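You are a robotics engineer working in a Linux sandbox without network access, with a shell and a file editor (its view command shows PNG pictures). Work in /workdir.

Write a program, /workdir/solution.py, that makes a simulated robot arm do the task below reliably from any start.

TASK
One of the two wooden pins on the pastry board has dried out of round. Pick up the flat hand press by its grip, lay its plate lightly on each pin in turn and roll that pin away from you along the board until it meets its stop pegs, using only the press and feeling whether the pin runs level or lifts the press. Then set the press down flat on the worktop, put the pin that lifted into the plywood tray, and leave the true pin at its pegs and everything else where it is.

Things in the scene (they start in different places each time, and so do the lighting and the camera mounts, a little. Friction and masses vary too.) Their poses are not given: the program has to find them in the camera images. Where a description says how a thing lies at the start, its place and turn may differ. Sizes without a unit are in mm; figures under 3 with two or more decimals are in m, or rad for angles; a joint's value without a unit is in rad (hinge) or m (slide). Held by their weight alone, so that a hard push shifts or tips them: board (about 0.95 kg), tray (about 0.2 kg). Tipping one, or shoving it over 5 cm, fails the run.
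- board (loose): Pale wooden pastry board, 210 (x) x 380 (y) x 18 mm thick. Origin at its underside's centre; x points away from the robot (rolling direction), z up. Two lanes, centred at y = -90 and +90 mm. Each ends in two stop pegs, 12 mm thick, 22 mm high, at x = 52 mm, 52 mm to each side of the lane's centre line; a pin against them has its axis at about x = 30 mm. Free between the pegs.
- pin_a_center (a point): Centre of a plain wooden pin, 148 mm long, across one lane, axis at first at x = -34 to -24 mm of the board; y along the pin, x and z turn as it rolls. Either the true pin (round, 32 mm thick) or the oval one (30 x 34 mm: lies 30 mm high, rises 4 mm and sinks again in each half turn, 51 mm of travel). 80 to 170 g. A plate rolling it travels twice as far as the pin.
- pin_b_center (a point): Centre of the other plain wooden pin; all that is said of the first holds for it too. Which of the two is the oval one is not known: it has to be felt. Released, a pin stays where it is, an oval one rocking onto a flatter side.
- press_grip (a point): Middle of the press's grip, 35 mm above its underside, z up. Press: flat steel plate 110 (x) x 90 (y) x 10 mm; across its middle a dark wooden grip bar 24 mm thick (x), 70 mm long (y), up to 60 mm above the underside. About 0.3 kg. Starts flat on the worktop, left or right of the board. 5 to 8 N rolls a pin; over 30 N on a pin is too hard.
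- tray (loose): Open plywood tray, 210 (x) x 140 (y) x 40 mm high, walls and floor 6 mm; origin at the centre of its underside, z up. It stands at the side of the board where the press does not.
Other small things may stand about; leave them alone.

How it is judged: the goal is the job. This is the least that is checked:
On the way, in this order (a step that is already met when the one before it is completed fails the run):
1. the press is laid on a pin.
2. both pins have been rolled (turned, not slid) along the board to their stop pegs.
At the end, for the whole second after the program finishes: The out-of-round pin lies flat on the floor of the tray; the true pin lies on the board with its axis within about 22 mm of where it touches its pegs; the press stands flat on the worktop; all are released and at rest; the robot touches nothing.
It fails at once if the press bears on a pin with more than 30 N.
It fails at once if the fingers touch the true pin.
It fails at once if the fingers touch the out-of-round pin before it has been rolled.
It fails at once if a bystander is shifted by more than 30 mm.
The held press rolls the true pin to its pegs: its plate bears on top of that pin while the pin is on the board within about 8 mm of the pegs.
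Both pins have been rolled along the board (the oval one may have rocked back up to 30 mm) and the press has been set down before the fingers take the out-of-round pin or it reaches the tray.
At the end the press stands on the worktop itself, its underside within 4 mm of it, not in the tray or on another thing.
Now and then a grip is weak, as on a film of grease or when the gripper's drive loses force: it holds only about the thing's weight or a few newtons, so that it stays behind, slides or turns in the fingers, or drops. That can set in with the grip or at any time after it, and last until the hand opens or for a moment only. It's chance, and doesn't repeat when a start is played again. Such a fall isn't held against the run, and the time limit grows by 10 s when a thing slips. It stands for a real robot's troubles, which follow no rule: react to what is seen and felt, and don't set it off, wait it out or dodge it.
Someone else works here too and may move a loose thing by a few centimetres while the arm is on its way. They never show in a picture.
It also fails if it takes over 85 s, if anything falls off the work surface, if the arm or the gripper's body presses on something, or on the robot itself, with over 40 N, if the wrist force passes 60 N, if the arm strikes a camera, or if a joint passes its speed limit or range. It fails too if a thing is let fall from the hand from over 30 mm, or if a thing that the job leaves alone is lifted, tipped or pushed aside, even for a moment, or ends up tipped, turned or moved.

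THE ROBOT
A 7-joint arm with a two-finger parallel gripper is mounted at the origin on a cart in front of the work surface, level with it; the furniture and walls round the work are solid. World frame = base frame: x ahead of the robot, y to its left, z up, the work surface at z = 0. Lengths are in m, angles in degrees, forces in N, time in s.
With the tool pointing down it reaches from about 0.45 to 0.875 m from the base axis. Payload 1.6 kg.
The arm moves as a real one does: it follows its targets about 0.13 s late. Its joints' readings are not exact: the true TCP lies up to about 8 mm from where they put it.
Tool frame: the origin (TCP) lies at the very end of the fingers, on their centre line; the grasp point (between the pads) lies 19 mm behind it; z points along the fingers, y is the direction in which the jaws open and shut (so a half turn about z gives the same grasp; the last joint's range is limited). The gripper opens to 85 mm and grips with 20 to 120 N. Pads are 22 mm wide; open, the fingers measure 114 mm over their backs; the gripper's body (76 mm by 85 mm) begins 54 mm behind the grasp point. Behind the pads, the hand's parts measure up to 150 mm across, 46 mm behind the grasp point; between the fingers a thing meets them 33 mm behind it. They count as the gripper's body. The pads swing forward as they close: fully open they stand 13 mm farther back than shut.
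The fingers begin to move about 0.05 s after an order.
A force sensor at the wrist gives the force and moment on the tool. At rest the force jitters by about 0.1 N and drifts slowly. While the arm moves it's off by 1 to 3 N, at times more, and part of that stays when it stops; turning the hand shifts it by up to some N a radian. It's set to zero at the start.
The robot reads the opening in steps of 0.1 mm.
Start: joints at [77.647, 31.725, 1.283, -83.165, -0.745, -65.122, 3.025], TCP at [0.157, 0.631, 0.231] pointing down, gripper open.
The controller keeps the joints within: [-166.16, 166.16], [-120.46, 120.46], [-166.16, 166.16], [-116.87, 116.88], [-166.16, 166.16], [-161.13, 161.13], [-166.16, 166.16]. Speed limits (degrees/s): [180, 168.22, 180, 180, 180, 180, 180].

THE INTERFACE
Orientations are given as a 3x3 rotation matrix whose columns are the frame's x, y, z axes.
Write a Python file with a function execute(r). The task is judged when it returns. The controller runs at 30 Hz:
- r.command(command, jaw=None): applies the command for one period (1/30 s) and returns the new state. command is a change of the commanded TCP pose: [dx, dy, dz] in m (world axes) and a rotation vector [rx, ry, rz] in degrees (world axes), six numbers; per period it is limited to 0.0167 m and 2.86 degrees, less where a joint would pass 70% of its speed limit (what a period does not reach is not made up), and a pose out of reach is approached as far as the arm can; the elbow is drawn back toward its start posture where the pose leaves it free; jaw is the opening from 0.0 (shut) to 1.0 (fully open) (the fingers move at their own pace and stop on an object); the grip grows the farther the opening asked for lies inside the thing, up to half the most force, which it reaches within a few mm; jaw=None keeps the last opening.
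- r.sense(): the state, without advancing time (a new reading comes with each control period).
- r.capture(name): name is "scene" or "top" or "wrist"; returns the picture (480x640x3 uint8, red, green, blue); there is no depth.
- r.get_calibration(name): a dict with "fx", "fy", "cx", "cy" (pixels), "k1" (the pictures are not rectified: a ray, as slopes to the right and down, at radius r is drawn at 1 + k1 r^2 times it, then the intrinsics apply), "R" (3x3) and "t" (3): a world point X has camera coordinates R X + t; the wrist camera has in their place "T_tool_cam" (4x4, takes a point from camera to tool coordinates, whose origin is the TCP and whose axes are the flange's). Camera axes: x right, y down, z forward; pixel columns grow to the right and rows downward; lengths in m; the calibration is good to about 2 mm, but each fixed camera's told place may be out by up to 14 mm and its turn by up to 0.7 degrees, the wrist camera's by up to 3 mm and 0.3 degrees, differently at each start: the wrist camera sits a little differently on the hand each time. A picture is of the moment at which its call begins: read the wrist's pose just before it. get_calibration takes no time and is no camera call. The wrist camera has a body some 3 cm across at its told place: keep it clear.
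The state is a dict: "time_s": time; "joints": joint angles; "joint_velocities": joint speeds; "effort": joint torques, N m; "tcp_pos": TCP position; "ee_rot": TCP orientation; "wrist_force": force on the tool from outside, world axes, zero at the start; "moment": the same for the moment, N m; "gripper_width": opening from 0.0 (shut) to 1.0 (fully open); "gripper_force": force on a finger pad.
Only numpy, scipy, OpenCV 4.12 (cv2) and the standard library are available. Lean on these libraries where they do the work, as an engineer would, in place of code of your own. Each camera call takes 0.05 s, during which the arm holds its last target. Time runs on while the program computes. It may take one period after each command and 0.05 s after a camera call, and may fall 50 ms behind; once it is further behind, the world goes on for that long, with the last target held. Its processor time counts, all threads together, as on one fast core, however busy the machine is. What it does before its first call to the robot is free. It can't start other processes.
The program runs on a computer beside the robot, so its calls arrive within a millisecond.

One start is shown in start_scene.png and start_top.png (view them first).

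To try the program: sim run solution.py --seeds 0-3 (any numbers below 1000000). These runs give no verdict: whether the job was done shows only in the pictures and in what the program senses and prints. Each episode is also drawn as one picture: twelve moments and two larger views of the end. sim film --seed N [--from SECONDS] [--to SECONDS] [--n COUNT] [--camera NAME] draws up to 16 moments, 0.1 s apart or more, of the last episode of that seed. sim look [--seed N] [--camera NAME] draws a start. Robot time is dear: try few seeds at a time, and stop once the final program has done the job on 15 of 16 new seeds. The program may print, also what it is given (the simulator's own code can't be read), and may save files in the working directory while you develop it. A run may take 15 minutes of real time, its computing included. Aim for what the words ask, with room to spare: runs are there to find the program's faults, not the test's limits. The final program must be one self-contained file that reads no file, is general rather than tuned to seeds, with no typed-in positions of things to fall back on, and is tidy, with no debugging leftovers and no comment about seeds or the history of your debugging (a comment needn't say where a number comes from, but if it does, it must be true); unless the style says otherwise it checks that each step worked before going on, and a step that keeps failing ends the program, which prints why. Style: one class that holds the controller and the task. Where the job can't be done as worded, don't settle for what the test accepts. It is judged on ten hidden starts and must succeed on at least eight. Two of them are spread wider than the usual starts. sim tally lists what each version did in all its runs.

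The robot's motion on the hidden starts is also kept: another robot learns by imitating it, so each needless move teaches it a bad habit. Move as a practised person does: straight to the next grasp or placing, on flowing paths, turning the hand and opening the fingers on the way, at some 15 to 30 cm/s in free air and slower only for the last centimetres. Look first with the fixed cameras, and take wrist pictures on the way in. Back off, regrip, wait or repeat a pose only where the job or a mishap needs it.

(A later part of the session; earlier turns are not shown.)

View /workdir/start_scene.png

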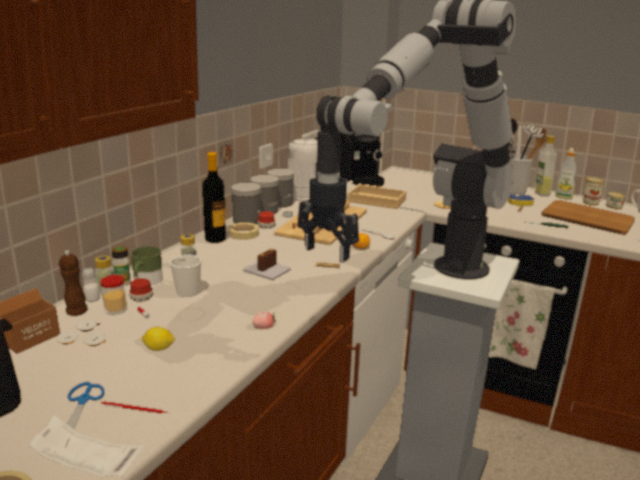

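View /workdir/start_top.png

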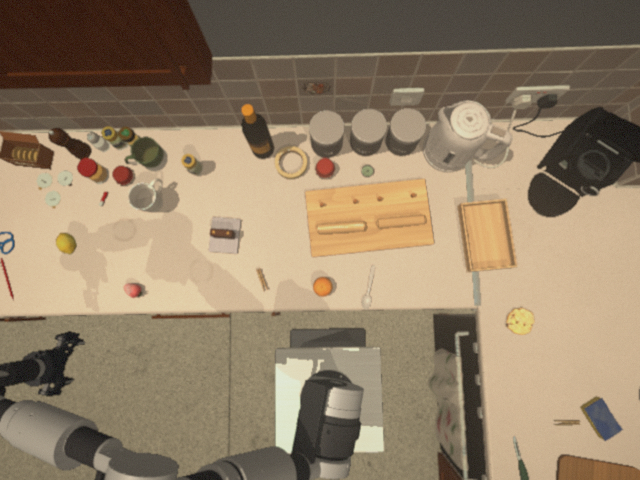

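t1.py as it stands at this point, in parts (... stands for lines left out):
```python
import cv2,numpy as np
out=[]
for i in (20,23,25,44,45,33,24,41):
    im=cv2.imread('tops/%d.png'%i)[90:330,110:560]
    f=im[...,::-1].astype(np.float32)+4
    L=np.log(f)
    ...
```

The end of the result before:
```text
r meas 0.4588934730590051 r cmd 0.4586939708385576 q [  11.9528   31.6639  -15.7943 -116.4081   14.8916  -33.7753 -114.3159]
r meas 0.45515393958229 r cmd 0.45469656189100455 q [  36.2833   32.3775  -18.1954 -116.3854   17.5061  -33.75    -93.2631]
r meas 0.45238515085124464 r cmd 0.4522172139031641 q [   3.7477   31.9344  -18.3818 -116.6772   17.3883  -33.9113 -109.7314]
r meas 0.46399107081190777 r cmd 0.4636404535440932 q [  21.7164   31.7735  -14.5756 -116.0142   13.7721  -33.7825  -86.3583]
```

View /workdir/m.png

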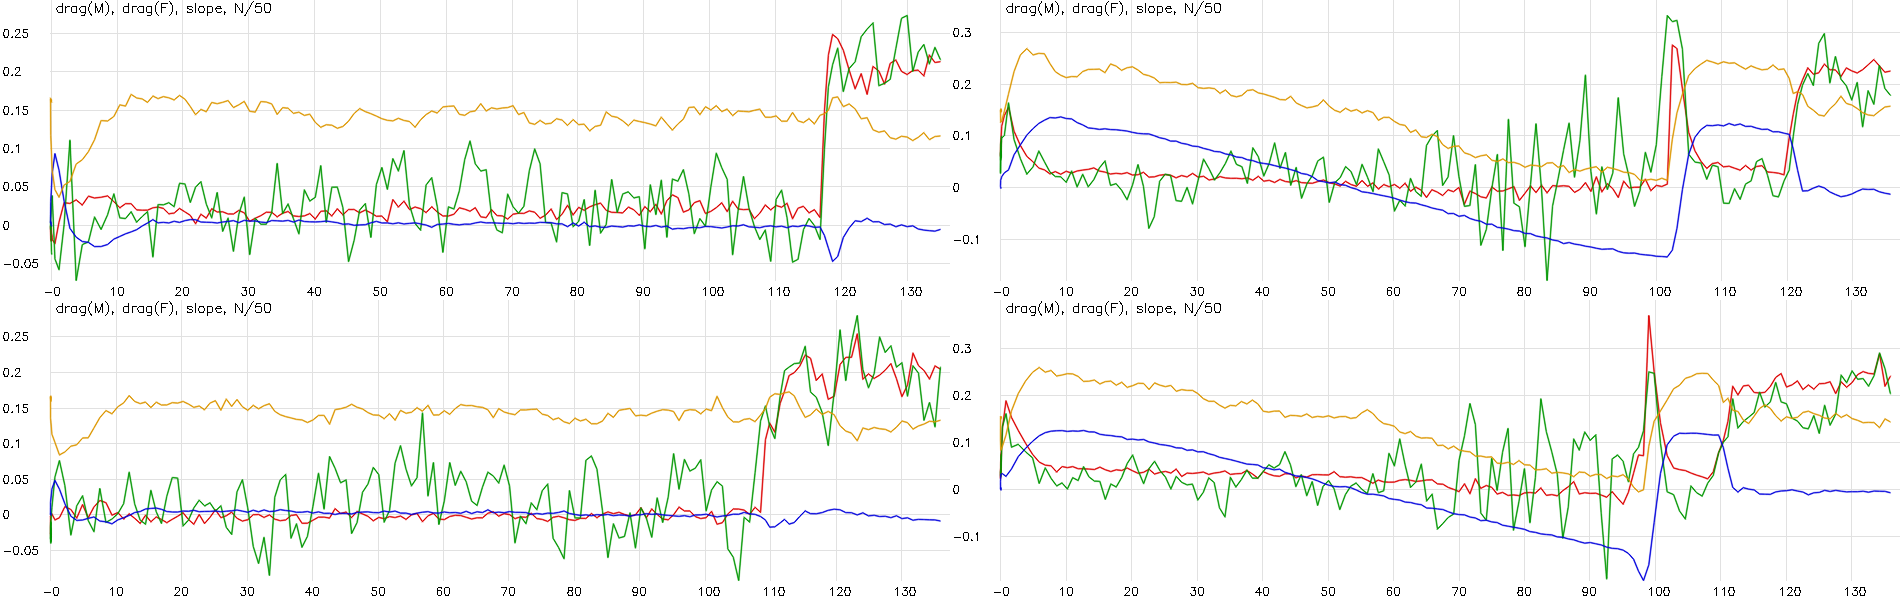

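```bash
cd /workdir; cat > solution.py <<'E'
"""Roll two pins with a hand press, feel which one is out of round, and put that one in the tray.

Lengths are in m and angles in rad.  A pose is [x, y, z, yaw]: for a thing, the middle of its
underside; for the hand, which always points down, the TCP and the heading of the tool's x axis.
A step that goes wrong raises RuntimeError and is tried again from wherever things then are.
"""
import itertools
from collections import deque
from types import SimpleNamespace

import cv2
import numpy as np
from scipy import ndimage, optimize

# The things.
BOARD = np.array([0.210, 0.380, 0.018])
TRAY = np.array([0.210, 0.140, 0.040])
TRAY_WALL = 0.006
PLATE = np.array([0.110, 0.090, 0.010])
GRIP = np.array([0.024, 0.070, 0.060])
RIVET_SPACING = 0.044           # of the two brass rivets on top of the grip
PIN = np.array([0.032, 0.148, 0.032])
PIN_BARREL = 0.140              # a pin's length without the stubs at its ends
LANES = {"left": 0.090, "right": -0.090}
PIN_START_X = -0.029
PIN_STOP_X = 0.030
OVAL_HALF_TURN = 0.051

# The robot.
PERIOD = 1 / 30
JAW_RANGE = 0.085
INNER_REACH = 0.452
WRIST_RANGE = np.radians(148)   # of the hand's heading, either way from pointing away from the base
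SENSOR_TO_PLATE = 0.21          # lever arm of a sideways force on the held plate

# How the job is done.
TRAVEL_SPEED = 0.27
TURN_SPEED = 1.2
TOUCH_SPEED = 0.012
ROLL_SPEED = 0.033
ROLL_FORCE = 7.0
PRESS_HANG = 0.019              # of the held press's underside below the TCP
PIN_HANG = 0.004                # likewise for the held pin
CARRY_HEIGHT = 0.085            # of the underside of what is carried
TRIES = 4

LOG_LEVEL = np.log(np.arange(256, dtype=np.float32) + 1.5)


# ---------------------------------------------------------------- geometry

def turn(yaw):
    c, s = np.cos(yaw), np.sin(yaw)
    return np.array([[c, -s, 0.0], [s, c, 0.0], [0.0, 0.0, 1.0]])


def to_world(pose, points):
    return np.asarray(points) @ turn(pose[3]).T + pose[:3]


def to_local(pose, points):
    return (np.asarray(points) - pose[:3]) @ turn(pose[3])


def shifted(pose, x=0.0, y=0.0, z=0.0, yaw=0.0):
    """The pose moved along its own axes and then turned."""
    return np.append(to_world(pose, [x, y, z]), pose[3] + yaw)


def nearest_half_turn(yaw, to):
    return to + (yaw - to + np.pi / 2) % np.pi - np.pi / 2


def covers(pose, size, points, margin=0.0):
    """Which points lie over a box's footprint, grown by a margin."""
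    return np.all(np.abs(to_local(pose, points)[..., :2]) < size[:2] / 2 + margin, axis=-1)


def corners(pose, size):
    return to_world(pose, np.array([[1, 1, 0], [1, -1, 0], [-1, -1, 0], [-1, 1, 0]]) * size / 2)


def hand_pose(state):
    return np.append(state["tcp_pos"], np.arctan2(state["ee_rot"][1, 0], state["ee_rot"][0, 0]))


def progress(time, duration, ramp_time):
    """The share done of a move at steady speed with a smooth ramp at either end."""
    def covered(t):
        on_ramp = np.clip(t, 0.0, ramp_time)
        return (on_ramp - ramp_time / np.pi * np.sin(np.pi * on_ramp / ramp_time)) / 2 + max(t - ramp_time, 0.0)

    cruise = duration - ramp_time
    return (covered(time) - covered(time - cruise)) / cruise


# ---------------------------------------------------------------- pictures

def make_view(image, calibration, state, hidden_boxes=()):
    """A picture as log-colour channels, with its camera; `blind` is NaN where the boxes hide it."""
    if "T_tool_cam" in calibration:
        mount = np.asarray(calibration["T_tool_cam"])
        axes = state["ee_rot"] @ mount[:3, :3]
        eye = state["tcp_pos"] + state["ee_rot"] @ mount[:3, 3]
    else:
        axes = np.asarray(calibration["R"]).T
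        eye = -axes @ calibration["t"]
    red, green, blue = (cv2.LUT(plane, LOG_LEVEL) for plane in cv2.split(image))
    view = SimpleNamespace(
        axes=axes, eye=eye, hand=hand_pose(state), k1=calibration["k1"],
        focal=np.array([calibration["fx"], calibration["fy"]]),
        centre=np.array([calibration["cx"], calibration["cy"]]),
        light=green, redness=red - green, yellowness=(red + green) / 2 - blue, blind=np.zeros_like(green))
    for box in hidden_boxes:
        points = np.array(list(itertools.product(*box))) @ state["ee_rot"].T + state["tcp_pos"]
        cv2.fillConvexPoly(view.blind, cv2.convexHull(project(view, points).astype(np.int32)), np.nan)
    return view


def hand_boxes(opening, held, hang):
    """The hand and what it holds, as boxes (x, y and z ranges) in the tool frame."""
    inner, outer = opening / 2 - 0.003, opening / 2 + 0.012
    boxes = [((-0.02, 0.022), (-0.045, 0.045), (-0.12, -0.088))]
    for sign in (1, -1):
        boxes.append(((-0.014, 0.014), (sign * inner, sign * outer), (-0.05, 0.0)))
        boxes.append(((-0.018, 0.018), (sign * inner, sign * 0.07), (-0.11, -0.042)))
    if held == "press":
        boxes.append(((-0.051, 0.051), (-0.06, 0.06), (hang - PLATE[2], hang)))
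        boxes.append(((-0.04, 0.04), (-0.016, 0.016), (hang - GRIP[2], hang)))
    elif held == "pin":
        boxes.append(((-0.085, 0.085), (-0.02, 0.02), (hang - PIN[2], hang)))
    return boxes


def project(view, points):
    local = (points - view.eye) @ view.axes
    slope = local[..., :2] / np.maximum(local[..., 2:], 0.01)
    radius2 = slope[..., :1] ** 2 + slope[..., 1:] ** 2
    return (slope * (1 + view.k1 * radius2) * view.focal + view.centre).astype(np.float32)


def sample(channel, pixels):
    return cv2.remap(channel, pixels, None, cv2.INTER_LINEAR, borderValue=np.nan)


def level_grid(view, pose, half_size, step):
    """Pixels and world points of a level grid round a pose, with rows along the pose's x axis."""
    x, y = (step * np.arange(-round(half / step), round(half / step) + 1) for half in half_size)
    axes = turn(pose[3])
    points = pose[:3] + x[:, None, None] * axes[:, 0] + y[None, :, None] * axes[:, 1]
    return project(view, points), points


def ramp(values, low, high):
    """0 at low, 1 at high, and 0 where nothing is seen."""
    return np.nan_to_num(np.clip((values - low) / (high - low), 0, 1))


def patch(size, yaw, step, radius):
    """A turned rectangle drawn as a filter kernel."""
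    x, y = np.mgrid[-radius:radius + 1, -radius:radius + 1] * step
    along = np.abs(x * np.cos(yaw) + y * np.sin(yaw))
    across = np.abs(y * np.cos(yaw) - x * np.sin(yaw))
    return ramp(size[0] / 2 - along, -step / 2, step / 2) * ramp(size[1] / 2 - across, -step / 2, step / 2)


def contrast(image, inside, outside):
    """The mean under one kernel less the mean under another, at every pixel."""
    return cv2.filter2D(image, -1, inside / inside.sum() - outside / outside.sum())


def mean_under(image, kernel):
    return cv2.filter2D(image, -1, kernel / kernel.sum())


# ---------------------------------------------------------------- finding things from the top

def survey(view):
    """Rough poses of the board, the tray and the press in the top picture."""
    step = 0.005

    def plan(z, *channels):
        """The reachable worktop at one height: points, and channels relative to its usual colour."""
        pixels, points = level_grid(view, np.array([0.55, 0.0, z, 0.0]), (0.32, 0.76), step)
        maps = [sample(channel, pixels) for channel in channels]
        return points, *(values - np.nanmedian(values[30:-30, 30:-30]) for values in maps)

    def best_pose(name, score_for, degrees, points, least):
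        maps = np.array([score_for(yaw) for yaw in np.radians(degrees)])
        if maps.max() < least:
            raise RuntimeError(f"the {name} is not to be seen")
        k, row, column = np.unravel_index(maps.argmax(), maps.shape)
        return np.array([*points[row, column, :2], 0.0, np.radians(degrees[k])])

    def find_wood(name, size, degrees, beside=None):
        points, yellowness = plan(0.85 * size[2], view.yellowness)
        wood = ramp(yellowness, 0.06, 0.18)
        if beside is not None:
            wood[covers(beside, BOARD, points, 0.008)] = 0
        radius = int(np.hypot(*size[:2]) / 2 / step) + 5

        def score_for(yaw):
            inside = patch(size, yaw, step, radius)
            return contrast(wood, inside, patch(size + 0.032, yaw, step, radius) - inside)

        return fit_box(view, best_pose(name, score_for, degrees, points, 0.45), size, 0.012, 0.0)[0]

    board = find_wood("board", BOARD, np.arange(-42, 43, 6))
    tray = find_wood("tray", TRAY, np.arange(-90, 90, 9), board)

    points, light, redness, yellowness = plan(GRIP[2] - 0.005, view.light, view.redness, view.yellowness)
    dark_wood = ramp(-light, 0.25, 0.6) * ramp(redness, 0.03, 0.13)
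    steel = ramp(light, -1.1, -0.7) * ramp(-yellowness, -0.12, -0.02)
    local = to_local(board, points)
    away_from_tray = -np.sign(to_local(board, tray[:3])[1]) * local[..., 1]
    allowed = (away_from_tray > BOARD[1] / 2) & (np.abs(local[..., 0]) < 0.3)

    def press_score(yaw):
        grip, rim, plate = (patch(size, yaw, step, 15) for size in (GRIP, GRIP + 0.03, PLATE))
        return allowed * contrast(dark_wood, grip, rim - grip) * mean_under(steel, np.maximum(plate - rim, 0))

    return board, tray, best_pose("press", press_score, np.arange(-90, 90, 10), points, 0.25)


# ---------------------------------------------------------------- finding things from close by

def outline(view, pose, size, spacing):
    """Points on the silhouette of a box and their outward normals, in the box's frame."""
    eye = to_local(pose, view.eye)
    points, normals = [], []
    for axis, sign in itertools.product((0, 1), (1, -1)):
        half = size[1 - axis] / 2 - 0.008
        normal = sign * np.eye(3)[axis]
        height = 0.0 if sign * eye[axis] > size[axis] / 2 else size[2]
        side = np.outer(np.arange(-half, half, spacing), np.eye(3)[1 - axis]) + normal * size / 2 + [0, 0, height]
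        points.append(side)
        normals.append(np.broadcast_to(normal, side.shape))
    return np.vstack(points), np.vstack(normals)


def wood_edges(view, pose, points, directions, reach, step):
    """Offsets along each point's direction, and how much the yellowness falls at each."""
    count = round(reach / step) + 3
    offsets = step * np.arange(-count, count + 1)
    probes = to_world(pose, points[:, None] + directions[:, None] * offsets[:, None])
    profiles = sample(view.yellowness + view.blind, project(view, probes))
    falls = ndimage.correlate1d(profiles, np.array([1, 1, 1, 0, -1, -1, -1]) / 3, axis=1)
    return offsets[3:-3], np.nan_to_num(falls[:, 3:-3])


def fit_box(view, guess, size, reach, yaw_trust=0.15):
    """Pose of a wooden box within reach of a guess, and along which of its axes it was seen.

    Along an axis whose sides are out of sight, the guess stands.
    """
    spacing = 0.008
    points, normals = outline(view, guess, size, spacing)
    candidates = []
    for yaw in np.radians([0, -4, 4, -8, 8]):
        pose = shifted(guess, yaw=yaw)
        offsets, falls = wood_edges(view, pose, points, np.abs(normals), reach, 0.002)
        votes = ramp(falls * normals.sum(axis=1, keepdims=True), 0.05, 0.2)
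        lengths = ndimage.gaussian_filter1d(np.abs(normals[:, :2]).T @ votes * spacing, 1.0, axis=1)
        seen = lengths.max(axis=1) > 0.035
        candidates.append((lengths.max(axis=1).sum() - 0.2 * abs(yaw), seen,
                           shifted(pose, *(seen * offsets[lengths.argmax(axis=1)]))))
    _, seen, pose = max(candidates, key=lambda candidate: candidate[0])

    points, normals = outline(view, pose, size, spacing / 2)
    offsets, falls = wood_edges(view, pose, points, normals, 0.009, 0.001)
    found = offsets[falls.argmax(axis=1)]
    good = (falls.max(axis=1) > 0.08) & (np.abs(found) < 0.0085) & (np.abs(normals[:, :2]) @ seen > 0)
    if good.sum() < 8:
        return guess, np.zeros(2, bool)
    jacobian = np.vstack([np.column_stack([normals[:, :2], np.cross(points, normals)[:, 2]])[good],
                          np.diag([0.1, 0.1, yaw_trust])])
    wanted = np.r_[found[good], 0.0, 0.0, yaw_trust * (guess[3] - pose[3])]
    x, y, yaw = optimize.least_squares(lambda change: jacobian @ change - wanted, np.zeros(3), lambda _: jacobian.copy(),
                                       loss="soft_l1", f_scale=0.001, max_nfev=15).x
    return shifted(pose, x, y, yaw=yaw), seen


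def find_rivets(view, pose, reach):
    """Bright brass spots ringed by dark red wood, as world points at a pose's height, best first."""
    step = 0.001
    pixels, points = level_grid(view, pose, (reach + 0.009,) * 2, step)
    light = np.nan_to_num(sample(view.light, pixels), nan=LOG_LEVEL[-1])
    redness, yellowness = (np.nan_to_num(sample(channel, pixels)) for channel in (view.redness, view.yellowness))
    distance = np.hypot(*np.mgrid[-9:10, -9:10]) * step
    disc, ring = 1.0 * (distance < 0.0045), 1.0 * ((distance > 0.0062) & (distance < 0.009))
    brighter = contrast(light, disc, ring)
    brassier = contrast(yellowness - 1.5 * redness, disc, ring)
    least_red = cv2.erode(cv2.blur(redness, (3, 3)), ring.astype(np.uint8))
    strength = 0.3 * brighter + brassier
    peaks = ((strength == cv2.dilate(strength, np.ones((9, 9))))
             & (brighter > 0.25) & (brassier > 0.15) & (least_red > 0.15))
    spots = []
    for row, column in np.argwhere(peaks[9:-9, 9:-9]) + 9:
        window = np.s_[row - 4:row + 5, column - 4:column + 5]
        weight = np.maximum(strength[window] - 0.6 * strength[row, column], 0)
        spots.append((strength[row, column], np.tensordot(weight, points[window], 2) / weight.sum()))
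    return [point for _, point in sorted(spots, key=lambda spot: -spot[0])]


def find_press(view, guess, reach, height_reach):
    """Pose of the press from the rivets on its grip, whose spacing also tells its height."""
    top = shifted(guess, z=GRIP[2])
    for a, b in itertools.combinations(find_rivets(view, top, reach + RIVET_SPACING / 2)[:4], 2):
        middle = view.eye + RIVET_SPACING / np.linalg.norm(a - b) * ((a + b) / 2 - view.eye)
        if abs(middle[2] - top[2]) < height_reach:
            yaw = np.arctan2(b[1] - a[1], b[0] - a[0]) + np.pi / 2
            return np.append(middle - [0, 0, GRIP[2]], nearest_half_turn(yaw, guess[3]))
    return None


def pin_scores(view, guess, reach, step=0.001):
    """How much each point within reach (across, along) of a guess looks like a pin's centre.

    A pin lies along its y axis and shows two straight sides, which stop at its two ends.
    """
    axis = shifted(guess, z=PIN[2] / 2)
    across, along, half_length, stub = (round(length / step) for length in (0.024, 0.1, PIN_BARREL / 2, 0.016))
    pixels, points = level_grid(view, axis, np.add(reach, (across * step, along * step)), step)
    light = sample(view.light + view.blind, pixels)
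    sides, ends = (np.sqrt(ramp(np.abs(ndimage.uniform_filter1d(
        np.nan_to_num(np.gradient(light, step, axis=k)), round(0.007 / step), axis=1 - k)), 10, 120)) for k in (0, 1))
    sides, ends = cv2.dilate(sides, np.ones((3, 1))), cv2.dilate(ends, np.ones((1, 3)))
    eye = to_local(axis, view.eye)
    radius = round(PIN[0] / 2 * np.hypot(1, eye[0] / eye[2]) / step)

    def both_sides(values):
        return np.sqrt(np.abs(np.roll(values, radius, 0) * np.roll(values, -radius, 0)))

    def both_ends(values, distance):
        return (np.roll(values, distance, 1) + np.roll(values, -distance, 1)) / 2

    barrel = (2 * half_length - 1, 1)
    in_sight = np.maximum(cv2.blur(np.isfinite(light).astype(np.float32), barrel), 0.25)
    scores = (both_sides(cv2.blur(sides, barrel) / in_sight)
              + 0.6 * both_ends(cv2.blur(ends, (1, 2 * radius - 3)), half_length)
              - 0.5 * both_ends(both_sides(cv2.blur(sides, (stub, 1))), half_length + stub))
    inner = np.s_[across:-across, along:-along]
    return scores[inner], points[inner]


def find_pin(view, guess, reach, trust):
    """Pose of the pin that lies along a guess; a match loses `trust` per m that it is off the guess."""
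    scores, points = pin_scores(view, guess, reach)
    merit = scores - trust * np.linalg.norm(points[..., :2] - guess[:2], axis=-1)
    best = np.unravel_index(merit.argmax(), merit.shape)
    return np.r_[points[best][:2], guess[2:]] if scores[best] > 0.6 else None


def find_stray_pin(view, near, other_pin):
    """Pose of a pin that may lie any way round and anywhere near a pose, and is not the other pin."""
    best_score, best_pose = 0.65, None
    for yaw in np.radians(np.arange(0, 180, 3)):
        scores, points = pin_scores(view, shifted(near, yaw=yaw), (0.15, 0.15), 0.002)
        scores[covers(other_pin, PIN, points, 0.01)] = 0
        if scores.max() > best_score:
            best_score = scores.max()
            best_pose = np.r_[points.reshape(-1, 3)[scores.argmax(), :2], near[2], near[3] + yaw]
    return best_pose


# ---------------------------------------------------------------- the controller and the task

class PinSorter:
    def __init__(self, robot):
        self.robot = robot
        self.state = robot.sense()
        self.goal = hand_pose(self.state)       # where the hand will be when all strokes have ended
        self.strokes = []
        self.sent = deque([self.goal.copy()] * 5, maxlen=5)
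        self.recent = deque([self.state], maxlen=14)
        self.opening = JAW_RANGE

        self.held = None                        # "press", "pin" or None
        self.hang = 0.0
        self.held_width = 0.0
        self.rivet_in_hand = None
        self.needs_reseating = False            # the held press is not sitting square in the fingers
        self.astray = False                     # the thing to be picked up is not where it was expected

        self.board = self.tray = self.press = self.press_home = None
        self.worktop_z = 0.0                    # as the arm's joints put it
        self.pin_x = dict.fromkeys(LANES, PIN_START_X)
        self.pin_top = {}                       # height at which the press first met each pin
        self.lift = dict.fromkeys(LANES, 0.0)   # by how much each pin lifted the press
        self.oval = self.true_lane = None

    # ------------------------------------------------------------ the job

    def run_job(self):
        try:
            self.attempt(self.find_things)
            for lane in sorted(LANES, key=lambda name: -LANES[name] * to_local(self.board, self.press[:3])[1]):
                self.attempt(self.roll_pin, lane)
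            self.attempt(self.put_press_away)
            self.pick_oval_lane()
            self.attempt(self.move_oval_to_tray)
            print("Done.")
        except RuntimeError as failure:
            print(f"Giving up: {failure}.")

    def attempt(self, step, *arguments):
        for tries_left in reversed(range(TRIES)):
            try:
                return step(*arguments)
            except RuntimeError as mishap:
                self.halt()
                if not tries_left:
                    raise RuntimeError(f"{step.__name__} keeps failing: {mishap}") from mishap
                print(f"{self.now:.1f} s: {mishap}; trying again.")

    def find_things(self):
        self.board, self.tray, self.press = survey(self.look("top"))

    def roll_pin(self, lane):
        """Lay the press on a lane's pin and roll the pin to its pegs."""
        self.hold_press()
        top = max(self.pin_top.values(), default=self.worktop_z + BOARD[2] + PIN[2] - 0.002) + 0.002

        def over_pin():
            lead = np.clip((PIN_STOP_X - self.pin_x[lane]) / 2, 0.0, 0.04)
            pose = shifted(self.board, self.pin_x[lane] - lead, LANES[lane], 0.0, np.pi / 2)
            while np.linalg.norm(pose[:2]) < INNER_REACH:
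                pose[:3] += 0.001 * turn(self.board[3])[:, 0]
            pose[2] = top + self.hang + 0.016
            return pose

        def watch(view):
            self.check_seat(view)
            self.board, seen = fit_box(view, self.board, BOARD, 0.06)
            pin = find_pin(view, self.pin_pose(lane), (0.06, 0.01), 15.0)
            if seen[0] and pin is not None:
                pin_x = to_local(self.board, pin[:3])[0]
                if abs(pin_x - self.pin_x[lane]) > 0.015:
                    self.pin_x[lane] = min(pin_x, PIN_STOP_X)
            return seen[0]

        over_board = covers(self.board, BOARD, self.goal[:3])
        height = top + 0.016 if over_board else self.worktop_z + CARRY_HEIGHT
        if not self.approach(over_pin, height + self.hang, watch, (1.2, 0.75, 0.35)):
            raise RuntimeError("the board's edge is not in sight")
        unloaded = self.feel_down(top + self.hang, 0.008)
        self.pin_top.setdefault(lane, self.state["tcp_pos"][2] - self.hang)
        self.roll_to_pegs(lane, unloaded)

    def put_press_away(self):
        if self.held or self.astray:
            self.hold_press(square=False)
            self.set_press_down()

    def pick_oval_lane(self):
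        """The oval pin lifts the press; where a mishap hid that, it is the one that lies lower."""
        print("Lift of the press: " + ", ".join(f"{lane} {1000 * self.lift[lane]:.1f} mm" for lane in LANES))
        evidence = self.lift
        if np.ptp(list(evidence.values())) < 0.001:
            evidence = {lane: -self.pin_top[lane] for lane in LANES}
        if np.ptp(list(evidence.values())) < 0.001:
            raise RuntimeError("the two pins felt alike")
        self.true_lane, lane = sorted(LANES, key=evidence.get)
        self.pin_x[lane] = PIN_START_X + OVAL_HALF_TURN
        self.oval = self.pin_pose(lane)
        print(f"The {lane} pin is out of round.")

    def move_oval_to_tray(self):
        if not self.held:
            if self.astray:
                self.search_for_oval()
                if self.oval_is_in_tray():
                    return
            self.pick_up_oval()
        self.lay_oval_in_tray()

    # ------------------------------------------------------------ handling the press

    def hold_press(self, square=True):
        """Have the press in the hand; one that has slid or was taken aslant is set down and taken anew."""
        if not self.held:
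            self.pick_up_press()
        if square and self.needs_reseating:
            self.set_press_down()
            self.pick_up_press()

    def pick_up_press(self):
        fallen = self.astray
        self.opening = 0.065

        def watch(view, reach=0.07):
            found = find_press(view, self.press, reach, 0.05 if fallen else 0.02)
            if found is not None:
                self.press = found
            return found is not None

        def over_grip():
            return shifted(self.press, z=0.095, yaw=np.pi / 2)

        if fallen and not watch(self.overlook(self.press), 0.13):
            raise RuntimeError("the press is not to be seen")
        self.astray = True
        if not self.approach(over_grip, self.goal[2], watch, (0.8, 0.55, 0.35)):
            raise RuntimeError("the press is not where it was")
        flat = self.press_home is None or abs(self.press[2] - self.worktop_z) < 0.007
        self.grasp("press", self.press[2], PRESS_HANG, GRIP[0], 0.12 if flat else 0.04)
        if self.press_home is None:
            self.press_home = self.press
            self.worktop_z = self.board[2] = self.tray[2] = self.press[2]
        self.needs_reseating = not flat
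        self.rivet_in_hand = self.held_rivet(self.look())

    def held_rivet(self, view):
        """The held press's nearer rivet as seen in the hand's frame, supposing the press has not slid."""
        spots = find_rivets(view, shifted(view.hand, RIVET_SPACING / 2, 0.0, GRIP[2] - self.hang), 0.022)
        return to_local(view.hand, spots[0]) if spots else None

    def slide_in_hand(self, view):
        """How far the press has slid down in the fingers, from its rivet's shift in the picture."""
        rivet = self.held_rivet(view)
        if rivet is None or self.rivet_in_hand is None:
            return 0.0
        eye = to_local(view.hand, view.eye)
        return (eye[2] - rivet[2]) * (rivet[0] - self.rivet_in_hand[0]) / (eye[0] - rivet[0])

    def check_seat(self, view):
        slide = self.slide_in_hand(view)
        if abs(slide) > 0.004 or self.grip_is_weak():
            self.hang += np.clip(slide, 0.0, 0.035)
            self.rivet_in_hand = None
            if not self.needs_reseating:
                self.needs_reseating = True
                raise RuntimeError("the press is slipping in the fingers")

    def set_press_down(self):
        """Put the press back where it stood, or as near to that as the board now allows."""
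        away = 0.005 * np.sign(to_local(self.board, self.press_home[:3])[1]) * turn(self.board[3])[:, 1]
        while covers(self.board, BOARD, corners(self.press_home, PLATE), 0.008).any():
            self.press_home[:3] += away
        doubt = 0.03 if self.needs_reseating else 0.007

        def over_home():
            return shifted(self.press_home, z=CARRY_HEIGHT + self.hang - 0.02, yaw=np.pi / 2)

        self.approach(over_home, self.worktop_z + CARRY_HEIGHT + self.hang, self.check_seat, (0.35,))
        self.feel_down(self.worktop_z + self.hang, doubt)
        gap = self.state["tcp_pos"][2] - self.hang - self.worktop_z
        if gap > doubt and not self.needs_reseating:
            self.needs_reseating = True
            raise RuntimeError(f"the press met something {1000 * gap:.0f} mm above the worktop")
        self.release(0.065)
        self.press = self.press_home.copy()
        self.needs_reseating = False

    # ------------------------------------------------------------ rolling

    def pin_pose(self, lane):
        return shifted(self.board, self.pin_x[lane], LANES[lane], BOARD[2])

    def plate_x(self, state):
        return to_local(self.board, state["tcp_pos"])[0]

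    def bear(self, lane, unloaded, speed):
        """One period of pressing on a pin while moving along the board; returns the load and the drag.

        The drag is the share of the load that resists the plate and is not explained by the slope
        that the plate is climbing: next to nothing while the pin rolls, friction once it is stopped.
        """
        ahead, left = turn(self.board[3]).T[:2]
        before = self.recent[-4]
        advance = self.plate_x(self.state) - self.plate_x(before)
        slope = np.clip((self.state["tcp_pos"][2] - before["tcp_pos"][2]) / max(advance, 0.002), -0.15, 0.15)
        load = self.state["wrist_force"][2] - unloaded.force
        lever = (self.state["moment"] - unloaded.moment) @ left / max(load, 3.0)
        drag = (lever - self.plate_x(self.state) + self.pin_x[lane]) / SENSOR_TO_PLATE - slope
        climb = np.clip(0.0007 * (load - ROLL_FORCE) + 0.4 * slope * max(speed, 0.0), -0.01, 0.015)
        self.goal[:3] += (speed * ahead + [0.0, 0.0, climb]) * PERIOD
        self.tick()
        self.pin_x[lane] += (self.plate_x(self.state) - self.plate_x(self.recent[-2])) / 2
        return load, drag

    def roll_to_pegs(self, lane, unloaded):
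        """Roll a pin under a steady load until the pegs are felt, noting how far it lifts the press."""
        start = lowest = self.state["tcp_pos"][2]
        speed, dragged, unsupported, regripped = 0.0, 0.0, 0.0, False
        while dragged < 0.007 and self.pin_x[lane] < PIN_STOP_X + 0.009:
            load, drag = self.bear(lane, unloaded, speed)
            if speed > 0 or load > 5.0:
                speed = min(speed + 0.12 * PERIOD, ROLL_SPEED)
            height = self.state["tcp_pos"][2]
            lowest = min(lowest, height)
            self.lift[lane] = max(self.lift[lane], height - lowest)
            stopped = drag > 0.1 and self.pin_x[lane] > PIN_STOP_X - 0.012
            dragged = dragged + speed * PERIOD if stopped else 0.0
            unsupported = unsupported + PERIOD if load < 1.5 else 0.0
            if unsupported > 0.6 or self.plate_x(self.state) - min(self.pin_x[lane], PIN_STOP_X) > 0.049:
                self.pin_x[lane] = min(self.pin_x[lane], PIN_STOP_X)
                raise RuntimeError("the plate ran off the pin before the pegs were felt")
            if (height < start - 0.003 or self.grip_is_weak()) and not regripped:
                self.regrip_on_pin(lane, unloaded)
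                start = lowest = self.state["tcp_pos"][2]
                speed, regripped = 0.0, True
        self.pin_x[lane] = PIN_STOP_X

    def regrip_on_pin(self, lane, unloaded):
        """Take a new grip on a press that slides under load, while the pin carries it by its middle."""
        print(f"{self.now:.1f} s: the press is sliding under load; taking a new grip.")
        for _ in range(round(3.0 / PERIOD)):
            ahead = self.pin_x[lane] - self.plate_x(self.state)
            load, _ = self.bear(lane, unloaded, np.clip(6 * ahead, -ROLL_SPEED, ROLL_SPEED))
            if abs(ahead) < 0.003 and load > ROLL_FORCE - 1.0:
                break
        self.opening = GRIP[0] + 0.014
        self.pause(0.3)
        self.opening = 0.0
        self.pause(0.35)
        view = self.look()
        self.hang += self.slide_in_hand(view)
        self.rivet_in_hand = self.held_rivet(view)

    # ------------------------------------------------------------ handling the oval pin

    def pick_up_oval(self):
        fallen = self.astray
        self.opening = 0.062

        def watch(view):
            if not fallen:
                on_board = to_local(self.board, self.oval[:3])
                self.board, _ = fit_box(view, self.board, BOARD, 0.06)
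                self.oval = shifted(self.board, *on_board)
            found = find_pin(view, self.oval, (0.035, 0.02), 12.0)
            if found is not None:
                self.oval = found
            return found is not None

        def over_pin():
            return shifted(self.oval, z=0.07, yaw=np.pi / 2)

        self.astray = True
        if not self.approach(over_pin, self.worktop_z + 0.105, watch, (0.75, 0.35)):
            raise RuntimeError("the oval pin is not where it was")
        fingers = corners(self.oval, np.array([self.opening + 0.03, 0.022, 0.0]))
        if covers(self.pin_pose(self.true_lane), PIN, fingers, 0.008).any():
            raise RuntimeError("the oval pin cannot be taken without touching the true one")
        self.grasp("pin", self.oval[2], PIN_HANG, PIN[0], 0.04 if fallen else 0.1)

    def lay_oval_in_tray(self):
        seen = np.zeros(2, bool)

        def watch(view):
            self.tray, seen_now = fit_box(view, self.tray, TRAY, 0.06)
            seen[:] |= seen_now
            return seen_now.any()

        def over_tray():
            return shifted(self.tray, z=CARRY_HEIGHT + self.hang)

        self.approach(over_tray, self.worktop_z + CARRY_HEIGHT + 0.02, watch, (1.05, 0.7, 0.35))
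        if not seen.all():
            watch(self.overlook(self.tray))
            if not seen.all():
                raise RuntimeError("the tray is not to be seen")
            self.approach(over_tray, self.goal[2], watch, ())
        floor = self.tray[2] + TRAY_WALL + self.hang
        self.feel_down(floor, 0.008)
        gap = self.state["tcp_pos"][2] - floor
        if gap > 0.028:
            raise RuntimeError("the pin met the tray's rim")
        self.release(0.054)
        self.oval = shifted(self.tray, z=TRAY_WALL, yaw=np.pi / 2)
        self.stroke([0.0, 0.0, 0.09, 0.0], 0.2)
        self.move()
        found = find_pin(self.look(), self.oval, (0.05, 0.025), 3.0)
        if gap > 0.008 and found is None:
            self.astray = True
            raise RuntimeError("the pin is not seen lying in the tray")

    def search_for_oval(self):
        self.opening = 0.062
        view = self.overlook(self.oval)
        self.board, _ = fit_box(view, self.board, BOARD, 0.04)
        self.tray, _ = fit_box(view, self.tray, TRAY, 0.06)
        near = np.r_[self.oval[:2], self.worktop_z + BOARD[2] / 2, 0.0]
        found = find_stray_pin(view, near, self.pin_pose(self.true_lane))
        if found is None:
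            raise RuntimeError("the oval pin is not to be seen")
        found[2] = self.worktop_z + max(BOARD[2] * covers(self.board, BOARD, found[:3]),
                                        TRAY_WALL * covers(self.tray, TRAY, found[:3]))
        self.oval = found

    def oval_is_in_tray(self):
        return covers(self.tray, TRAY, corners(self.oval, PIN * [0.5, 1, 1]), -0.002).all()

    # ------------------------------------------------------------ the hand

    def grasp(self, name, underside, hang, thickness, speed):
        """Lower the open fingers round a thing and close them on it."""
        self.stroke([0.0, 0.0, underside + hang - self.goal[2], 0.0], speed)
        while self.time_to_go() > 0:
            self.tick()
            if self.feels_contact(5.0):
                self.halt()
                self.goal[2] += 0.002
        self.pause(0.07)
        self.opening = 0.0
        self.pause(0.27)
        deadline = self.now + 0.5
        while self.state["gripper_force"] < 35 and self.now < deadline:
            self.tick()
        self.held_width = self.state["gripper_width"] * JAW_RANGE
        if abs(self.held_width - thickness) > 0.006 or self.grip_is_weak():
            self.release(0.065)
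            self.astray = True
            raise RuntimeError(f"the grip on the {name} is not sound")
        self.held, self.hang, self.astray = name, hang, False

    def release(self, opening):
        self.held, self.opening = None, opening
        self.pause(0.27)

    def grip_is_weak(self):
        return all(self.recent[-k]["gripper_force"] < 20 for k in (1, 2))

    def check_hold(self):
        """Notice that the fingers have closed through what they held, and note where it fell."""
        if self.held and self.state["gripper_width"] * JAW_RANGE < self.held_width - 0.008:
            name, self.held, self.astray = self.held, None, True
            where = shifted(hand_pose(self.state), yaw=np.pi / 2)
            if name == "press":
                self.press = np.r_[where[:2], self.worktop_z + BOARD[2] / 2, where[3]]
            else:
                self.oval = where
            raise RuntimeError(f"the {name} slipped out of the fingers")

    # ------------------------------------------------------------ seeing and feeling

    def look(self, camera="wrist"):
        state = self.robot.sense()
        image = self.robot.capture(camera)
        hidden = hand_boxes(state["gripper_width"] * JAW_RANGE, self.held, self.hang) if camera == "wrist" else ()
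        return make_view(image, self.robot.get_calibration(camera), state, hidden)

    def overlook(self, pose):
        """Rise to where the wrist camera has a wide view round a pose, and take a picture."""
        goal = np.r_[pose[:2], self.worktop_z + 0.2, self.goal[3]]
        self.travel(goal, goal[2])
        self.move()
        self.pause(0.1)
        return self.look()

    def unloaded_reading(self):
        """The wrist sensor's reading of a moment ago, before any touch that has just begun."""
        earlier = list(self.recent)[:-3]
        return SimpleNamespace(force=np.median([state["wrist_force"][2] for state in earlier]),
                               moment=np.median([state["moment"] for state in earlier], axis=0))

    def feels_contact(self, force):
        """Whether something pushes up on the hand, allowing for the sensor's noise at speed."""
        speed = np.linalg.norm(self.recent[-1]["tcp_pos"] - self.recent[-4]["tcp_pos"]) / (3 * PERIOD)
        return self.state["wrist_force"][2] - self.unloaded_reading().force > force + 40 * speed

    def feel_down(self, expected, doubt):
        """Lower the hand, slowly within doubt of the expected height, until what it holds touches."""
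        self.stroke([0.0, 0.0, min(expected + doubt - self.goal[2], 0.0), 0.0], 0.12)
        while not self.feels_contact(1.5):
            if self.time_to_go() < 0.15:
                self.goal[2] -= TOUCH_SPEED * PERIOD
            if self.goal[2] < expected - doubt - 0.006:
                raise RuntimeError(f"the {self.held} met nothing where it should have")
            self.tick()
        self.halt()
        self.goal[2] = self.state["tcp_pos"][2] - 0.0004
        return self.unloaded_reading()

    # ------------------------------------------------------------ moving

    @property
    def now(self):
        return self.robot.sense()["time_s"]

    def approach(self, target, height, watch, look_times):
        """Travel to target() and steer by wrist pictures taken at given times before arrival.

        Returns, while the hand is still slowing so that the next move can flow on, whether
        watch() recognised anything.
        """
        goal = target()
        outward = np.arctan2(goal[1], goal[0])
        headings = [yaw for yaw in nearest_half_turn(goal[3], outward) + np.pi * np.arange(-1, 2)
                    if abs(yaw - outward) < WRIST_RANGE]
        goal[3] = min(headings, key=lambda yaw: abs(yaw - self.goal[3]) + 0.2 * abs(yaw - outward))
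        self.travel(goal, height)
        recognised = False
        for time_to_go in look_times:
            self.move(time_to_go)
            if watch(self.look()):
                recognised = True
                goal = target()
                goal[3] = nearest_half_turn(goal[3], self.goal[3])
                self.stroke(goal - self.goal, 0.2, at_least=min(self.time_to_go(), 0.6))
            self.tick()
        self.move(0.3)
        return recognised

    def travel(self, goal, height):
        """Plan overlapping strokes: up to a height, across while keeping clear of the base, and down."""
        delay = 0.0
        if height > self.goal[2] + 0.002:
            delay = 0.5 * self.stroke([0.0, 0.0, height - self.goal[2], 0.0], 0.2)
        start, end = self.goal[:2], goal[:2]
        share = np.linspace(0.1, 0.9, 9)
        radii = np.linalg.norm(start + np.outer(share, end - start), axis=1)
        shortfall = min(INNER_REACH + 0.03, np.linalg.norm(start), np.linalg.norm(end)) - radii
        bow = max(np.max(shortfall / (4 * share * (1 - share))), 0.0) * (start + end) / np.linalg.norm(start + end)
        change = goal - self.goal
        across = self.stroke(change * [1, 1, 0, 1], TRAVEL_SPEED, delay, bow=np.r_[bow, 0.0, 0.0])
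        down = np.clip(abs(change[2]) / 0.1, 0.6, 1.4)
        self.stroke(change * [0, 0, 1, 0], 0.2, max(delay + across + 0.2 - down, delay), at_least=down)

    def stroke(self, change, speed, delay=0.0, at_least=0.0, bow=0.0):
        """Add a smooth move on top of those under way; returns its duration."""
        ramp_time = 0.45
        cruise = max(np.linalg.norm(change[:3]) / speed, abs(change[3]) / TURN_SPEED, at_least - ramp_time)
        if cruise < ramp_time:
            cruise = ramp_time = max(np.sqrt(cruise * ramp_time), at_least / 2, 0.1)
        self.strokes.append(SimpleNamespace(start=self.now + delay, duration=cruise + ramp_time,
                                            ramp_time=ramp_time, change=np.asarray(change), bow=bow))
        self.goal = self.goal + change
        return cruise + ramp_time

    def time_to_go(self):
        return max((stroke.start + stroke.duration for stroke in self.strokes), default=self.now) - self.now

    def move(self, time_to_go=0.0):
        """Carry out the planned strokes until only the given time of them is left."""
        while self.time_to_go() > time_to_go:
            self.tick()

    def pause(self, duration):
        for _ in range(round(duration / PERIOD)):
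            self.tick()

    def halt(self):
        self.strokes = []
        self.goal = self.sent[-1].copy()

    def tick(self):
        """Command one period of the planned motion."""
        time = self.now + PERIOD
        self.strokes = [stroke for stroke in self.strokes if stroke.start + stroke.duration > time]
        pose = self.goal.copy()
        for stroke in self.strokes:
            done = progress(time - stroke.start, stroke.duration, stroke.ramp_time)
            pose += (done - 1) * stroke.change + 4 * done * (1 - done) * stroke.bow
        step = pose - self.sent[-1]
        step[:3] *= 0.013 / max(np.linalg.norm(step[:3]), 0.013)
        step[3] = np.clip(step[3], -0.048, 0.048)
        self.sent.append(self.sent[-1] + step)
        self.state = self.robot.command([*step[:3], 0.0, 0.0, np.degrees(step[3])], self.opening / JAW_RANGE)
        self.recent.append(self.state)
        self.make_up_lost_motion()
        self.check_hold()

    def make_up_lost_motion(self):
        """The arm drops what it cannot reach in a period; keep the record of what was sent true to it."""
        error = hand_pose(self.state) - self.sent[0]
        error[3] = nearest_half_turn(error[3], 0.0)
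        scale = [1, 1, 1, 0.2]
        if np.linalg.norm(error * scale) > 0.004 + np.linalg.norm((self.sent[-1] - self.sent[0]) * scale):
            for pose in self.sent:
                pose += 0.2 * error


def execute(r):
    PinSorter(r).run_job()
E
cat > t10.py <<'E'
from solution import *
import pickle,glob,time
cv2.setNumThreads(1); np.set_printoptions(precision=4,suppress=True,linewidth=160)
S0=pickle.load(open(sorted(glob.glob('data/p0*'))[0],'rb'))
def draw(im,v,p,size,z,col):
    cv2.polylines(im,[(project(v,corners(shifted(p,z=z),np.array([size[0],size[1],0])))*16).astype(np.int32)],True,col,1,cv2.LINE_AA,4)
if __name__=='__main__':
  out=[]
  for i in range(48):
    im=cv2.imread('tops/%d.png'%i); t0=time.process_time(); v=make_view(im[...,::-1].copy(),S0['top'][1],S0['s'])
    b,t,p=survey(v); dt=time.process_time()-t0
    draw(im,v,b,BOARD,.018,(255,0,0));draw(im,v,t,TRAY,.04,(0,160,0));draw(im,v,p,PLATE,.01,(0,0,255))
    out.append(im[130:320,130:530])
  print(dt); out+=[out[0]*0]*2
  cv2.imwrite('m.png',np.vstack([np.hstack(out[i:i+5]) for i in range(0,50,5)]))
  for f in sorted(glob.glob('data/p1*')+glob.glob('data/a_*')):
    d=pickle.load(open(f,'rb')); top=d['top'] if 'top' in d else d['pics'][0][2]
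    b,t,p=survey(make_view(top,d['cal']['top'],S0['s'])); print(f,p)
    for k,(tag,s,im) in enumerate(d['pics'][1:11 if 'a_' in f else 5]):
        v=make_view(im,d['cal']['wrist'],s); t0=time.process_time()
        if s['gripper_force']>5: print('  held',[to_local(v.hand,x) for x in find_rivets(v,shifted(v.hand,.022,0,.04),.035)])
        else: print('  ',tag,round(s['tcp_pos'][2],3),find_press(v,p,.07,.02),len(find_rivets(v,shifted(p,z=.06),.092)),round((time.process_time()-t0)/2,3))
E
python3 t10.py
```

View /workdir/m.png

```text
0.3062969070000001
data/a_790036.pkl [ 0.56   -0.325   0.     -1.5708]
   wrist 0.221 [ 0.5446 -0.3351  0.0024 -1.55  ] 2 0.011
   wrist 0.159 [ 0.5598 -0.3434  0.0022 -1.5471] 2 0.011
   wrist 0.125 [ 0.5596 -0.3424  0.0013 -1.5448] 2 0.011
  held [array([ 0.0216, -0.0002,  0.04  ])]
  held [array([ 0.0218, -0.0002,  0.04  ])]
  held [array([ 0.0218, -0.0002,  0.04  ])]
  held [array([ 0.0219, -0.0003,  0.04  ])]
  held [array([ 0.0218, -0.0003,  0.04  ])]
  held [array([ 0.0218, -0.0002,  0.04  ])]
  held [array([ 0.0219, -0.0003,  0.04  ])]
data/a_807453.pkl [ 0.405  -0.31    0.      0.6981]
   wrist 0.221 None 0 0.01
   wrist 0.163 [ 0.4164 -0.3385  0.0028  0.7829] 2 0.011
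   wrist 0.126 [ 0.4159 -0.3384  0.0028  0.7834] 2 0.011
  held [array([0.005 , 0.0015, 0.04  ]), array([ 0.0495, -0.001 ,  0.04  ])]
  held [array([ 0.0496, -0.0008,  0.04  ]), array([0.0052, 0.0015, 0.04  ])]
  held [array([0.0052, 0.0015, 0.04  ]), array([ 0.0496, -0.0008,  0.04  ])]
  held [array([0.0052, 0.0015, 0.04  ]), array([ 0.0496, -0.0009,  0.04  ])]
  held [array([0.0052, 0.0015, 0.04  ]), array([ 0.0497, -0.0008,  0.04  ])]
  held [array([0.0052, 0.0015, 0.04  ]), array([ 0.0496, -0.0008,  0.04  ])]
  held [array([0.0052, 0.0014, 0.04  ]), array([ 0.0496, -0.0009,  0.04  ])]
data/p1_344_363.pkl [0.34   0.365  0.     0.1745]
   mv 0.177 [ 0.328   0.3356 -0.0007  0.255 ] 2 0.011
   press17 0.171 [ 0.3277  0.3351 -0.001   0.2492] 2 0.011
   mv 0.155 [ 0.3278  0.335  -0.001   0.2473] 2 0.012
   press10 0.101 [0.3274 0.3357 0.0006 0.2586] 2 0.012
data/p1_396_308.pkl [0.4    0.305  0.     0.8727]
   mv 0.178 [0.3869 0.3343 0.0033 0.8603] 2 0.01
   press17 0.171 [0.3863 0.3342 0.002  0.8602] 2 0.009
   mv 0.155 [0.3864 0.3341 0.0023 0.8617] 2 0.009
   press10 0.101 [0.3868 0.3337 0.0032 0.8624] 2 0.009
data/p1_500_-336.pkl [ 0.5    -0.335   0.     -0.3491]
   mv 0.178 None 1 0.011
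   press17 0.172 [ 0.4897 -0.3488  0.0044 -0.3508] 2 0.011
   mv 0.157 [ 0.4896 -0.3488  0.0032 -0.352 ] 2 0.011
   press10 0.101 [ 0.4897 -0.3489  0.004  -0.3523] 2 0.012
```

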